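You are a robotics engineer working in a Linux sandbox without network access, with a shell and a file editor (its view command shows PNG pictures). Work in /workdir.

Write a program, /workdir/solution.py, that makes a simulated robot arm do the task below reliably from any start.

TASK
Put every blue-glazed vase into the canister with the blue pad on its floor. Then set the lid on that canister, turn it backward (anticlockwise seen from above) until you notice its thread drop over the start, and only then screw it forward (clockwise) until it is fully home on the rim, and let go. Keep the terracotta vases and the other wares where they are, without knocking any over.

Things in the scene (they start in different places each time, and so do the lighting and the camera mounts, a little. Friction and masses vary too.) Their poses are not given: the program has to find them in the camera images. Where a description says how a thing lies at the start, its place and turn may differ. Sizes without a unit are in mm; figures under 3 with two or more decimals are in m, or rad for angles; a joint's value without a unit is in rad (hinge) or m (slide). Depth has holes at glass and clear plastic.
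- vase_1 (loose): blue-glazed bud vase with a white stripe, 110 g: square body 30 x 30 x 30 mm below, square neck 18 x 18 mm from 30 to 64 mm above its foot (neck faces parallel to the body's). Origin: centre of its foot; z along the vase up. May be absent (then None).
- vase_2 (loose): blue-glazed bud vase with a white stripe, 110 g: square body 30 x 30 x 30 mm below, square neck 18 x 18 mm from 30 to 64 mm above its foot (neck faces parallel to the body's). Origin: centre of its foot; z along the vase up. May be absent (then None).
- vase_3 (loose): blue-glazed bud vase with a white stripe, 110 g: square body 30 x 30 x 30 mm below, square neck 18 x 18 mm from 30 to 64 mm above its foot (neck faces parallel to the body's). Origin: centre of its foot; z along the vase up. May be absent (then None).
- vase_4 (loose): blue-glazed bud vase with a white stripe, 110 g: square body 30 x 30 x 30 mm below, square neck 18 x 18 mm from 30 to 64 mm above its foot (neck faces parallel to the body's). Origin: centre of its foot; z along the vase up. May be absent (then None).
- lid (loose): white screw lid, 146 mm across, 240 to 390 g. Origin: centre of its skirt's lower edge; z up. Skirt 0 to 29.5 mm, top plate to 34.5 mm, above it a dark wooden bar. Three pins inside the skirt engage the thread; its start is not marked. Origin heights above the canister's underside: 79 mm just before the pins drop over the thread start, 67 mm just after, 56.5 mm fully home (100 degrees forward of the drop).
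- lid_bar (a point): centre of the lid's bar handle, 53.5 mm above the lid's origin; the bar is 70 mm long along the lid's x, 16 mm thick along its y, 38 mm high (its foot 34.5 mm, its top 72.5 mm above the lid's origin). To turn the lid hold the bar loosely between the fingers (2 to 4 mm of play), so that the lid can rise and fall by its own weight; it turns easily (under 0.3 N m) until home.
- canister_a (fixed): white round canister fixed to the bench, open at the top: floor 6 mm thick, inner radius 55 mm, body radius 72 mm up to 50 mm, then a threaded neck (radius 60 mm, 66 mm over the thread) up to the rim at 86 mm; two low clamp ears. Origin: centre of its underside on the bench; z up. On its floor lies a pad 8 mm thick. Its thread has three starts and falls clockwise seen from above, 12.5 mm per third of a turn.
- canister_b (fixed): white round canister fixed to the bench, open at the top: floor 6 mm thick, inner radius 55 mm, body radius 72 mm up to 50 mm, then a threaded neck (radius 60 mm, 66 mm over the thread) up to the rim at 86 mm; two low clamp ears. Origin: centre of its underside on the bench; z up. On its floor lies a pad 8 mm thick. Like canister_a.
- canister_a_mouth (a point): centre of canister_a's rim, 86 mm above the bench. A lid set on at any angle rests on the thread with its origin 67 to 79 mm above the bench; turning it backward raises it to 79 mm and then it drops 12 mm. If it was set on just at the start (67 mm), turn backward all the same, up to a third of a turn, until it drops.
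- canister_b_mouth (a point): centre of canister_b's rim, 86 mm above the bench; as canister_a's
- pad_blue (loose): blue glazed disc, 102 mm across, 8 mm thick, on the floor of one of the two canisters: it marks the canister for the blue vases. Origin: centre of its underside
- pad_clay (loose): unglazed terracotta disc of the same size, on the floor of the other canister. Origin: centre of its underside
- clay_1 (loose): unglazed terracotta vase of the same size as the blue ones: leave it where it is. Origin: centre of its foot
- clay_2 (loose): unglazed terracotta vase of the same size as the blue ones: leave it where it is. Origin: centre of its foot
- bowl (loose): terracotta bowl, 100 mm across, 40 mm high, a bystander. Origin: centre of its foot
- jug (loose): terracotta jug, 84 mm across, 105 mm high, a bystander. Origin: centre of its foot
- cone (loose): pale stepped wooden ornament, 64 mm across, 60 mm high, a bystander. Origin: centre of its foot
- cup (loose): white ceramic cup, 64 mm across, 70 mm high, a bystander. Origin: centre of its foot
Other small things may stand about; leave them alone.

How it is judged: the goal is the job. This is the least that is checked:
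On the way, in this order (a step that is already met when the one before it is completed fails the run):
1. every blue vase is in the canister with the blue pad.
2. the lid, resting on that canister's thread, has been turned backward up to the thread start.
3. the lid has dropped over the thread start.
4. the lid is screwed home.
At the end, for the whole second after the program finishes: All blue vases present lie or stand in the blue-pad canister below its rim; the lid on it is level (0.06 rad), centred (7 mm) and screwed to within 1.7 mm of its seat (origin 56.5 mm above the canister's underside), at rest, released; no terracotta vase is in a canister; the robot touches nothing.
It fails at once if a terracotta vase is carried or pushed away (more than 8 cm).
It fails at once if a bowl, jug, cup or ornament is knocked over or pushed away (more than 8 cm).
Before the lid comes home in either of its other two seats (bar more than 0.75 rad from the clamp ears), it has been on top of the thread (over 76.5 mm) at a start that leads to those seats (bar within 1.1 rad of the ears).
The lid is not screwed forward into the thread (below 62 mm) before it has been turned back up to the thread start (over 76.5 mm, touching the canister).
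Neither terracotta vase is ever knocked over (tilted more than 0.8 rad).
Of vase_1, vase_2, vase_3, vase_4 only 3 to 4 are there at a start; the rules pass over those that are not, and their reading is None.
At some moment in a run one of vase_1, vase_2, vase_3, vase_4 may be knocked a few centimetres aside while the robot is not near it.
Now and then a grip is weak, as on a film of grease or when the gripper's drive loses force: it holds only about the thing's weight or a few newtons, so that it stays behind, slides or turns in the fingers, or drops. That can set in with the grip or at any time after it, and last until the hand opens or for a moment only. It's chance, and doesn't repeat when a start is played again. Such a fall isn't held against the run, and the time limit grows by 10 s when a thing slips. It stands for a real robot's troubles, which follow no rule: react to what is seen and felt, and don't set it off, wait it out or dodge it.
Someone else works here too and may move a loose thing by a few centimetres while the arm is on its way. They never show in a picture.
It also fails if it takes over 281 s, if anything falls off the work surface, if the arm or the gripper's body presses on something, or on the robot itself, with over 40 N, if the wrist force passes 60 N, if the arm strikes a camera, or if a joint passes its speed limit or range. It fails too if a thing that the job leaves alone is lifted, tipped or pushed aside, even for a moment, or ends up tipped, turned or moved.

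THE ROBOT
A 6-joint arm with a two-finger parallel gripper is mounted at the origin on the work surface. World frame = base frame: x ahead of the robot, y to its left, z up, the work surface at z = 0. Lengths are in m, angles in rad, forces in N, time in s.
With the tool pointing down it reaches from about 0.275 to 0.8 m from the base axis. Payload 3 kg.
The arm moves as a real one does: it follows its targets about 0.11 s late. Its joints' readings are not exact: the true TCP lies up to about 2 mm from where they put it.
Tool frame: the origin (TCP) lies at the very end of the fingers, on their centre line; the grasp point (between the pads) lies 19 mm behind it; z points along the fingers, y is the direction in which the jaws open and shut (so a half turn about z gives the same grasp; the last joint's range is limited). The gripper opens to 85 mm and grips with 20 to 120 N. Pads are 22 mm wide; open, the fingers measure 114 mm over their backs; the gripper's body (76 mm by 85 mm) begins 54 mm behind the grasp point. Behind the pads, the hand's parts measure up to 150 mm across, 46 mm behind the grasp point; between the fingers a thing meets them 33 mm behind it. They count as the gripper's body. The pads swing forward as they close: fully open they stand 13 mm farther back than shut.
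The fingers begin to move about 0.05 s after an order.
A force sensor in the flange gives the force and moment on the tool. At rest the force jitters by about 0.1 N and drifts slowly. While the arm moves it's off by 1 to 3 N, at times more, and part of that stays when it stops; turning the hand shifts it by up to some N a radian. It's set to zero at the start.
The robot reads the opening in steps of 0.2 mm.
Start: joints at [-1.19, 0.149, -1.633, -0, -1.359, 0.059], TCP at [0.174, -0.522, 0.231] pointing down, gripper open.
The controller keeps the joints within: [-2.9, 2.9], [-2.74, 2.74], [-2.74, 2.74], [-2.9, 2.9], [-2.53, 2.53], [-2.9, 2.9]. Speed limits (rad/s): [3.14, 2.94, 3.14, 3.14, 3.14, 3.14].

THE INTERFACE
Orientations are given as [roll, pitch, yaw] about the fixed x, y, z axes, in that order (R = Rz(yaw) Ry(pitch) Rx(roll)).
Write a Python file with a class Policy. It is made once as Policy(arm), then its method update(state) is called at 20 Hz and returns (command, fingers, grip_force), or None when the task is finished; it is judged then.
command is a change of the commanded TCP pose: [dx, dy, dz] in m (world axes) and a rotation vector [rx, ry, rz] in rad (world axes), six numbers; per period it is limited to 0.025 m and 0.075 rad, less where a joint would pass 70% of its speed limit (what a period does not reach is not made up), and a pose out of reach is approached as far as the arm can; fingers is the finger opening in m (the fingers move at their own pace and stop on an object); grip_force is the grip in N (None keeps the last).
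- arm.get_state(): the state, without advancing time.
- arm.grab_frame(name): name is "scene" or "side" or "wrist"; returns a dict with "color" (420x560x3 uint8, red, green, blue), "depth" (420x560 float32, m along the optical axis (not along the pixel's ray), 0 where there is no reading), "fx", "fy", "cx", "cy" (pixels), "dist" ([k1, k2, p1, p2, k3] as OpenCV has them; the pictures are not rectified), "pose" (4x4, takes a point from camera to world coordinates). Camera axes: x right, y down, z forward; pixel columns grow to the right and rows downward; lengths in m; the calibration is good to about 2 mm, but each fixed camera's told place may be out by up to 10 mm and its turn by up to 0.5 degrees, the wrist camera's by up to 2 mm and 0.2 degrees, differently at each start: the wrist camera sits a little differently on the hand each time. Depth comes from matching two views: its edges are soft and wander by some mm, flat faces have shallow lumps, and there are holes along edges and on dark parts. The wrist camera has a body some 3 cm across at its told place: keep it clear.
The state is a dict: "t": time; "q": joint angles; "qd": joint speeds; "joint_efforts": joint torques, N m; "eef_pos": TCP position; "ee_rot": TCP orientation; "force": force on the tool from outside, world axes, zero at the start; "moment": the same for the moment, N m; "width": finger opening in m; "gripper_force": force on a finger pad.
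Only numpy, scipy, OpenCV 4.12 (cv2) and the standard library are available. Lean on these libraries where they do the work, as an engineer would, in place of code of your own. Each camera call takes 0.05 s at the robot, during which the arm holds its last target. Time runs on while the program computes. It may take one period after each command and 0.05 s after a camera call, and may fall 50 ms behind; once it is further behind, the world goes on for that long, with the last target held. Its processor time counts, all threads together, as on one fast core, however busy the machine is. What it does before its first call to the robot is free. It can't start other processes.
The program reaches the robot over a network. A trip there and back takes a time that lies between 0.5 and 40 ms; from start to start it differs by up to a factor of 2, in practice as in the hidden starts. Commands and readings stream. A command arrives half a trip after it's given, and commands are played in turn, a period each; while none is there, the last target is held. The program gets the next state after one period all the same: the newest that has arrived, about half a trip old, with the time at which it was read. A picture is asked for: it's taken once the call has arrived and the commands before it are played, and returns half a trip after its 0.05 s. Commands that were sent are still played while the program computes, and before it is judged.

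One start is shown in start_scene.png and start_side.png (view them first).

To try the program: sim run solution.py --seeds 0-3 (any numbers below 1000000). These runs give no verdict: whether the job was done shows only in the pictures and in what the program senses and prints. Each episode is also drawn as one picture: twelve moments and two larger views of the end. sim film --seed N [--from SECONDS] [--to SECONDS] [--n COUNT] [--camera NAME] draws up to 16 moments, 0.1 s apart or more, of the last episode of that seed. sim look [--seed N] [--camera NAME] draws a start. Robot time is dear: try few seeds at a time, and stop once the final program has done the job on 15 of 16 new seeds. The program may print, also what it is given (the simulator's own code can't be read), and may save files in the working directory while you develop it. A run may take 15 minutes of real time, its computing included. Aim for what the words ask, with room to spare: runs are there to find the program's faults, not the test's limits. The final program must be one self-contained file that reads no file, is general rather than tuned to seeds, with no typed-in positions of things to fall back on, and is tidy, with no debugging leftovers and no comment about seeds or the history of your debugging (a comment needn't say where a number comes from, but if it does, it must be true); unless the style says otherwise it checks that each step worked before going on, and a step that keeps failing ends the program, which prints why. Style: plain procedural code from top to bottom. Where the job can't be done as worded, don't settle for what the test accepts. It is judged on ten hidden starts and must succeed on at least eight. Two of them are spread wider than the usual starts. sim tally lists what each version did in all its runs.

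View /workdir/start_scene.png

View /workdir/start_side.png

```bash
cd /workdir; ls -la; sim --help; sim run --help; sim film --help; sim look --help; nproc; python3 -V
```

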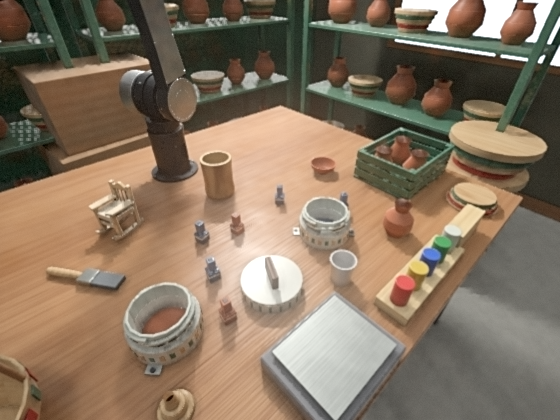

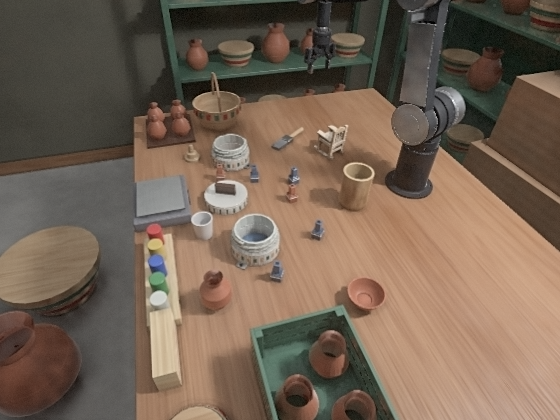

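```text
total 688
drwxr-xr-x  3 agent agent   4096 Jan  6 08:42 .
drwxr-xr-x 23 root  root    4096 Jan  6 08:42 ..
drwxr-xr-x  2 agent agent   4096 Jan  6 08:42 pics
-rw-r--r--  1 agent agent 350277 Jan  1  1970 start_scene.png
-rw-r--r--  1 agent agent 336346 Jan  1  1970 start_side.png
usage: sim [-h] {run,look,film,tally} ...

positional arguments:
  {run,look,film,tally}

options:
  -h, --help            show this help message and exit
usage: sim run [-h] [--seeds SEEDS] [--film] program

positional arguments:
  program

options:
  -h, --help     show this help message and exit
  --seeds SEEDS
  --film
usage: sim film [-h] [--seed SEED] [--from START] [--to STOP] [--n N]
                [--camera CAMERA]

options:
  -h, --help       show this help message and exit
  --seed SEED
  --from START
  --to STOP
  --n N
  --camera CAMERA
usage: sim look [-h] [--seed SEED] [--camera CAMERA]

options:
  -h, --help       show this help message and exit
  --seed SEED
  --camera CAMERA
4
Python 3.13.15
```

```bash
cd /workdir; mkdir -p data; cat > probe.py <<'E'
import numpy as np, pickle, time, os
from scipy.spatial.transform import Rotation as Rot
class Policy:
    def __init__(s, arm):
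        s.arm=arm; s.g=s.run(); s.st=None
    def update(s, st):
        s.st=st
        return next(s.g,None)
    def run(s):
        out=[]
        st=s.st; print(st)
        for n in ('scene','side','wrist'):
            f=s.arm.grab_frame(n); out.append((n,f,s.arm.get_state()))
            print(n,{k:v for k,v in f.items() if k not in('color','depth')})
        p=np.array(st['eef_pos']); R=Rot.from_euler('xyz',st['ee_rot'])
        T=np.eye(4);T[:3,:3]=R.as_matrix();T[:3,3]=p
        print(np.linalg.inv(T)@f['pose'])
        R0=R
        for tgt,dy in (([.42,-.25,.28],.6),([.48,0,.28],1.19),([.42,.25,.28],1.7)):
            tgt=np.array(tgt);Rt=Rot.from_rotvec([0,0,dy])*R0
            n=30
            d=(tgt-p)/n; r=(Rt*R.inv()).as_rotvec()/n
            for i in range(n): yield np.r_[d,r],.085,40
            p=tgt;R=Rt
            for i in range(10): yield np.zeros(6),.085,40
            print(s.st)
            out.append(('wrist',s.arm.grab_frame('wrist'),s.st))
        pickle.dump(out,open('data/probe_%d.pkl'%len(os.listdir('data')),'wb'))
E
sim run probe.py --seeds 0; ls data pics; for s in 1 2 3 4; do sim look --seed $s; done
```

```text
seed 0: ran (7.61 s)
  peaks (forces smoothed over 0.04 s; joint_speed as a share of its limit): {'wrist_N': 1.67, 'joint_speed': 0.16}
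  printed:
    {'t': 0.0, 'q': array([-1.19010203e+00,  1.49605436e-01, -1.63354041e+00,  8.10904081e-05,
           -1.35950005e+00,  5.88947935e-02]), 'qd': array([ 1.07220671e-03, -4.47035943e-04, -1.95238108e-03, -8.73356277e-04,
           -1.83000845e-03,  3.69209561e-05]), 'joint_efforts': array([ 6.53084460e-03, -2.53043742e+01,  2.01571551e+01, -7.04244229e-01,
           -9.11729118e-04,  3.17875236e-03]), 'eef_pos': array([ 0.1738959 , -0.52152601,  0.23075211]), 'ee_rot': array([-3.14157552e+00,  1.05608515e-03, -1.24901386e+00]), 'force': array([0., 0., 0.]), 'moment': array([-5.39419678e-05, -7.58980720e-04,  4.59115331e-04]), 'gripper_force': 0.0, 'width': 0.08537399999999999}
    scene {'fx': 298.8515441818195, 'fy': 298.8515441818195, 'cx': 287.2341839858255, 'cy': 210.11497848407657, 'dist': array([-0.00610228,  0.        ,  0.        ,  0.        ,  0.        ]), 'pose': array([[ 0.70151575,  0.45077374, -0.55197707,  0.99235848],
           [ 0.71264848, -0.44069006,  0.54582453, -0.37051374],
           [ 0.00279256, -0.77627012, -0.63039424,  0.59802992],
           [ 0.        ,  0.        ,  0.        ,  1.        ]])}
    side {'fx': 366.58623271170205, 'fy': 366.58623271170205, 'cx': 276.84855403104257, 'cy': 203.27968587356176, 'dist': array([-0.01552886,  0.        ,  0.        ,  0.        ,  0.        ]), 'pose': array([[-0.96998974,  0.14775826, -0.19309946,  0.7692537 ],
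           [ 0.24236984,  0.65097468, -0.71936696,  0.88982933],
           [ 0.01941045, -0.74458005, -0.66725091,  0.83575403],
           [ 0.        ,  0.        ,  0.        ,  1.        ]])}
    wrist {'fx': 461.9791412702771, 'fy': 461.9791412702771, 'cx': 280.576831834676, 'cy': 207.65492789694204, 'dist': array([-0.02596472,  0.        ,  0.        ,  0.        ,  0.        ]), 'pose': array([[-9.48929248e-01, -3.02765311e-01, -8.86929988e-02,
             1.74657540e-01],
           [-3.15488110e-01,  9.11308097e-01,  2.64546414e-01,
            -5.95426893e-01],
           [ 7.31170378e-04,  2.79017417e-01, -9.60285763e-01,
             3.74256678e-01],
           [ 0.00000000e+00,  0.00000000e+00,  0.00000000e+00,
             1.00000000e+00]])}
    [[-8.12160518e-04 -9.60579669e-01 -2.78003670e-01  7.01970715e-02]
     [ 9.99999391e-01 -9.87938852e-04  4.92201960e-04  2.26467398e-02]
     [-7.47449822e-04 -2.78003101e-01  9.60579886e-01 -1.43579174e-01]
     [ 0.00000000e+00  0.00000000e+00  0.00000000e+00  1.00000000e+00]]
    {'t': 2.1583, 'q': array([-4.72904003e-01, -3.48456096e-02, -1.72617409e+00,  8.15730311e-05,
           -1.44997243e+00,  1.77634467e-01]), 'qd': array([ 0.00074231,  0.00372929,  0.00765631, -0.00034293, -0.0030411 ,
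            0.00107181]), 'joint_efforts': array([13.82968437,  2.52596965, 31.89659943, -0.85782807, -2.23981993,
            0.77688346]), 'eef_pos': array([ 0.41936304, -0.25087685,  0.28037988]), 'ee_rot': array([-3.14146140e+00, -2.72841303e-04, -6.50548308e-01]), 'force': array([-3.49097986,  0.46216353, -1.35122648]), 'moment': array([0.00290852, 0.12196192, 0.02303705]), 'gripper_force': 0.0, 'width': 0.085002}
    {'t': 4.2083, 'q': array([ 6.82176180e-02, -5.82376253e-02, -1.74835266e+00,  7.95636119e-05,
           -1.45322490e+00,  1.26348013e-01]), 'qd': array([-0.00028766,  0.00456638,  0.00320011,  0.00089736,  0.00216177,
           -0.00232108]), 'joint_efforts': array([ 4.36878551,  3.5136145 , 31.96801842, -1.03846215,  0.81340147,
           -0.76523582]), 'eef_pos': array([4.79315804e-01, 3.38386549e-04, 2.80577904e-01]), 'ee_rot': array([ 3.14145084e+00,  1.74330428e-03, -5.81399201e-02]), 'force': array([-6.0239992 , -1.83926891, -0.35792098]), 'moment': array([-0.06367004,  0.19660835,  0.04701506]), 'gripper_force': 0.0, 'width': 0.085002}
    {'t': 6.2583, 'q': array([ 6.02633422e-01, -3.52018045e-02, -1.72597719e+00,  8.32634460e-05,
           -1.45130312e+00,  1.51165787e-01]), 'qd': array([-0.00031025, -0.00070809,  0.00381883, -0.00040915, -0.00043361,
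            0.00389563]), 'joint_efforts': array([ 9.21230408,  3.55310215, 31.98383592, -1.23487492,  2.55155555,
            0.77096275]), 'eef_pos': array([0.41975183, 0.24954613, 0.28065203]), 'ee_rot': array([-3.14158410e+00,  4.92759611e-04,  4.51457691e-01]), 'force': array([-6.27999803, -4.82930846, -0.80501259]), 'moment': array([-0.17959753,  0.22963318,  0.05848714]), 'gripper_force': 0.0, 'width': 0.085002}
seed 0 drawn, picture: /workdir/pics/film_1_0.png
1 run
data:
probe_0.pkl

pics:
film_1_0.png
picture: /workdir/pics/look_1.png
picture: /workdir/pics/look_2.png
picture: /workdir/pics/look_3.png
picture: /workdir/pics/look_4.png
```

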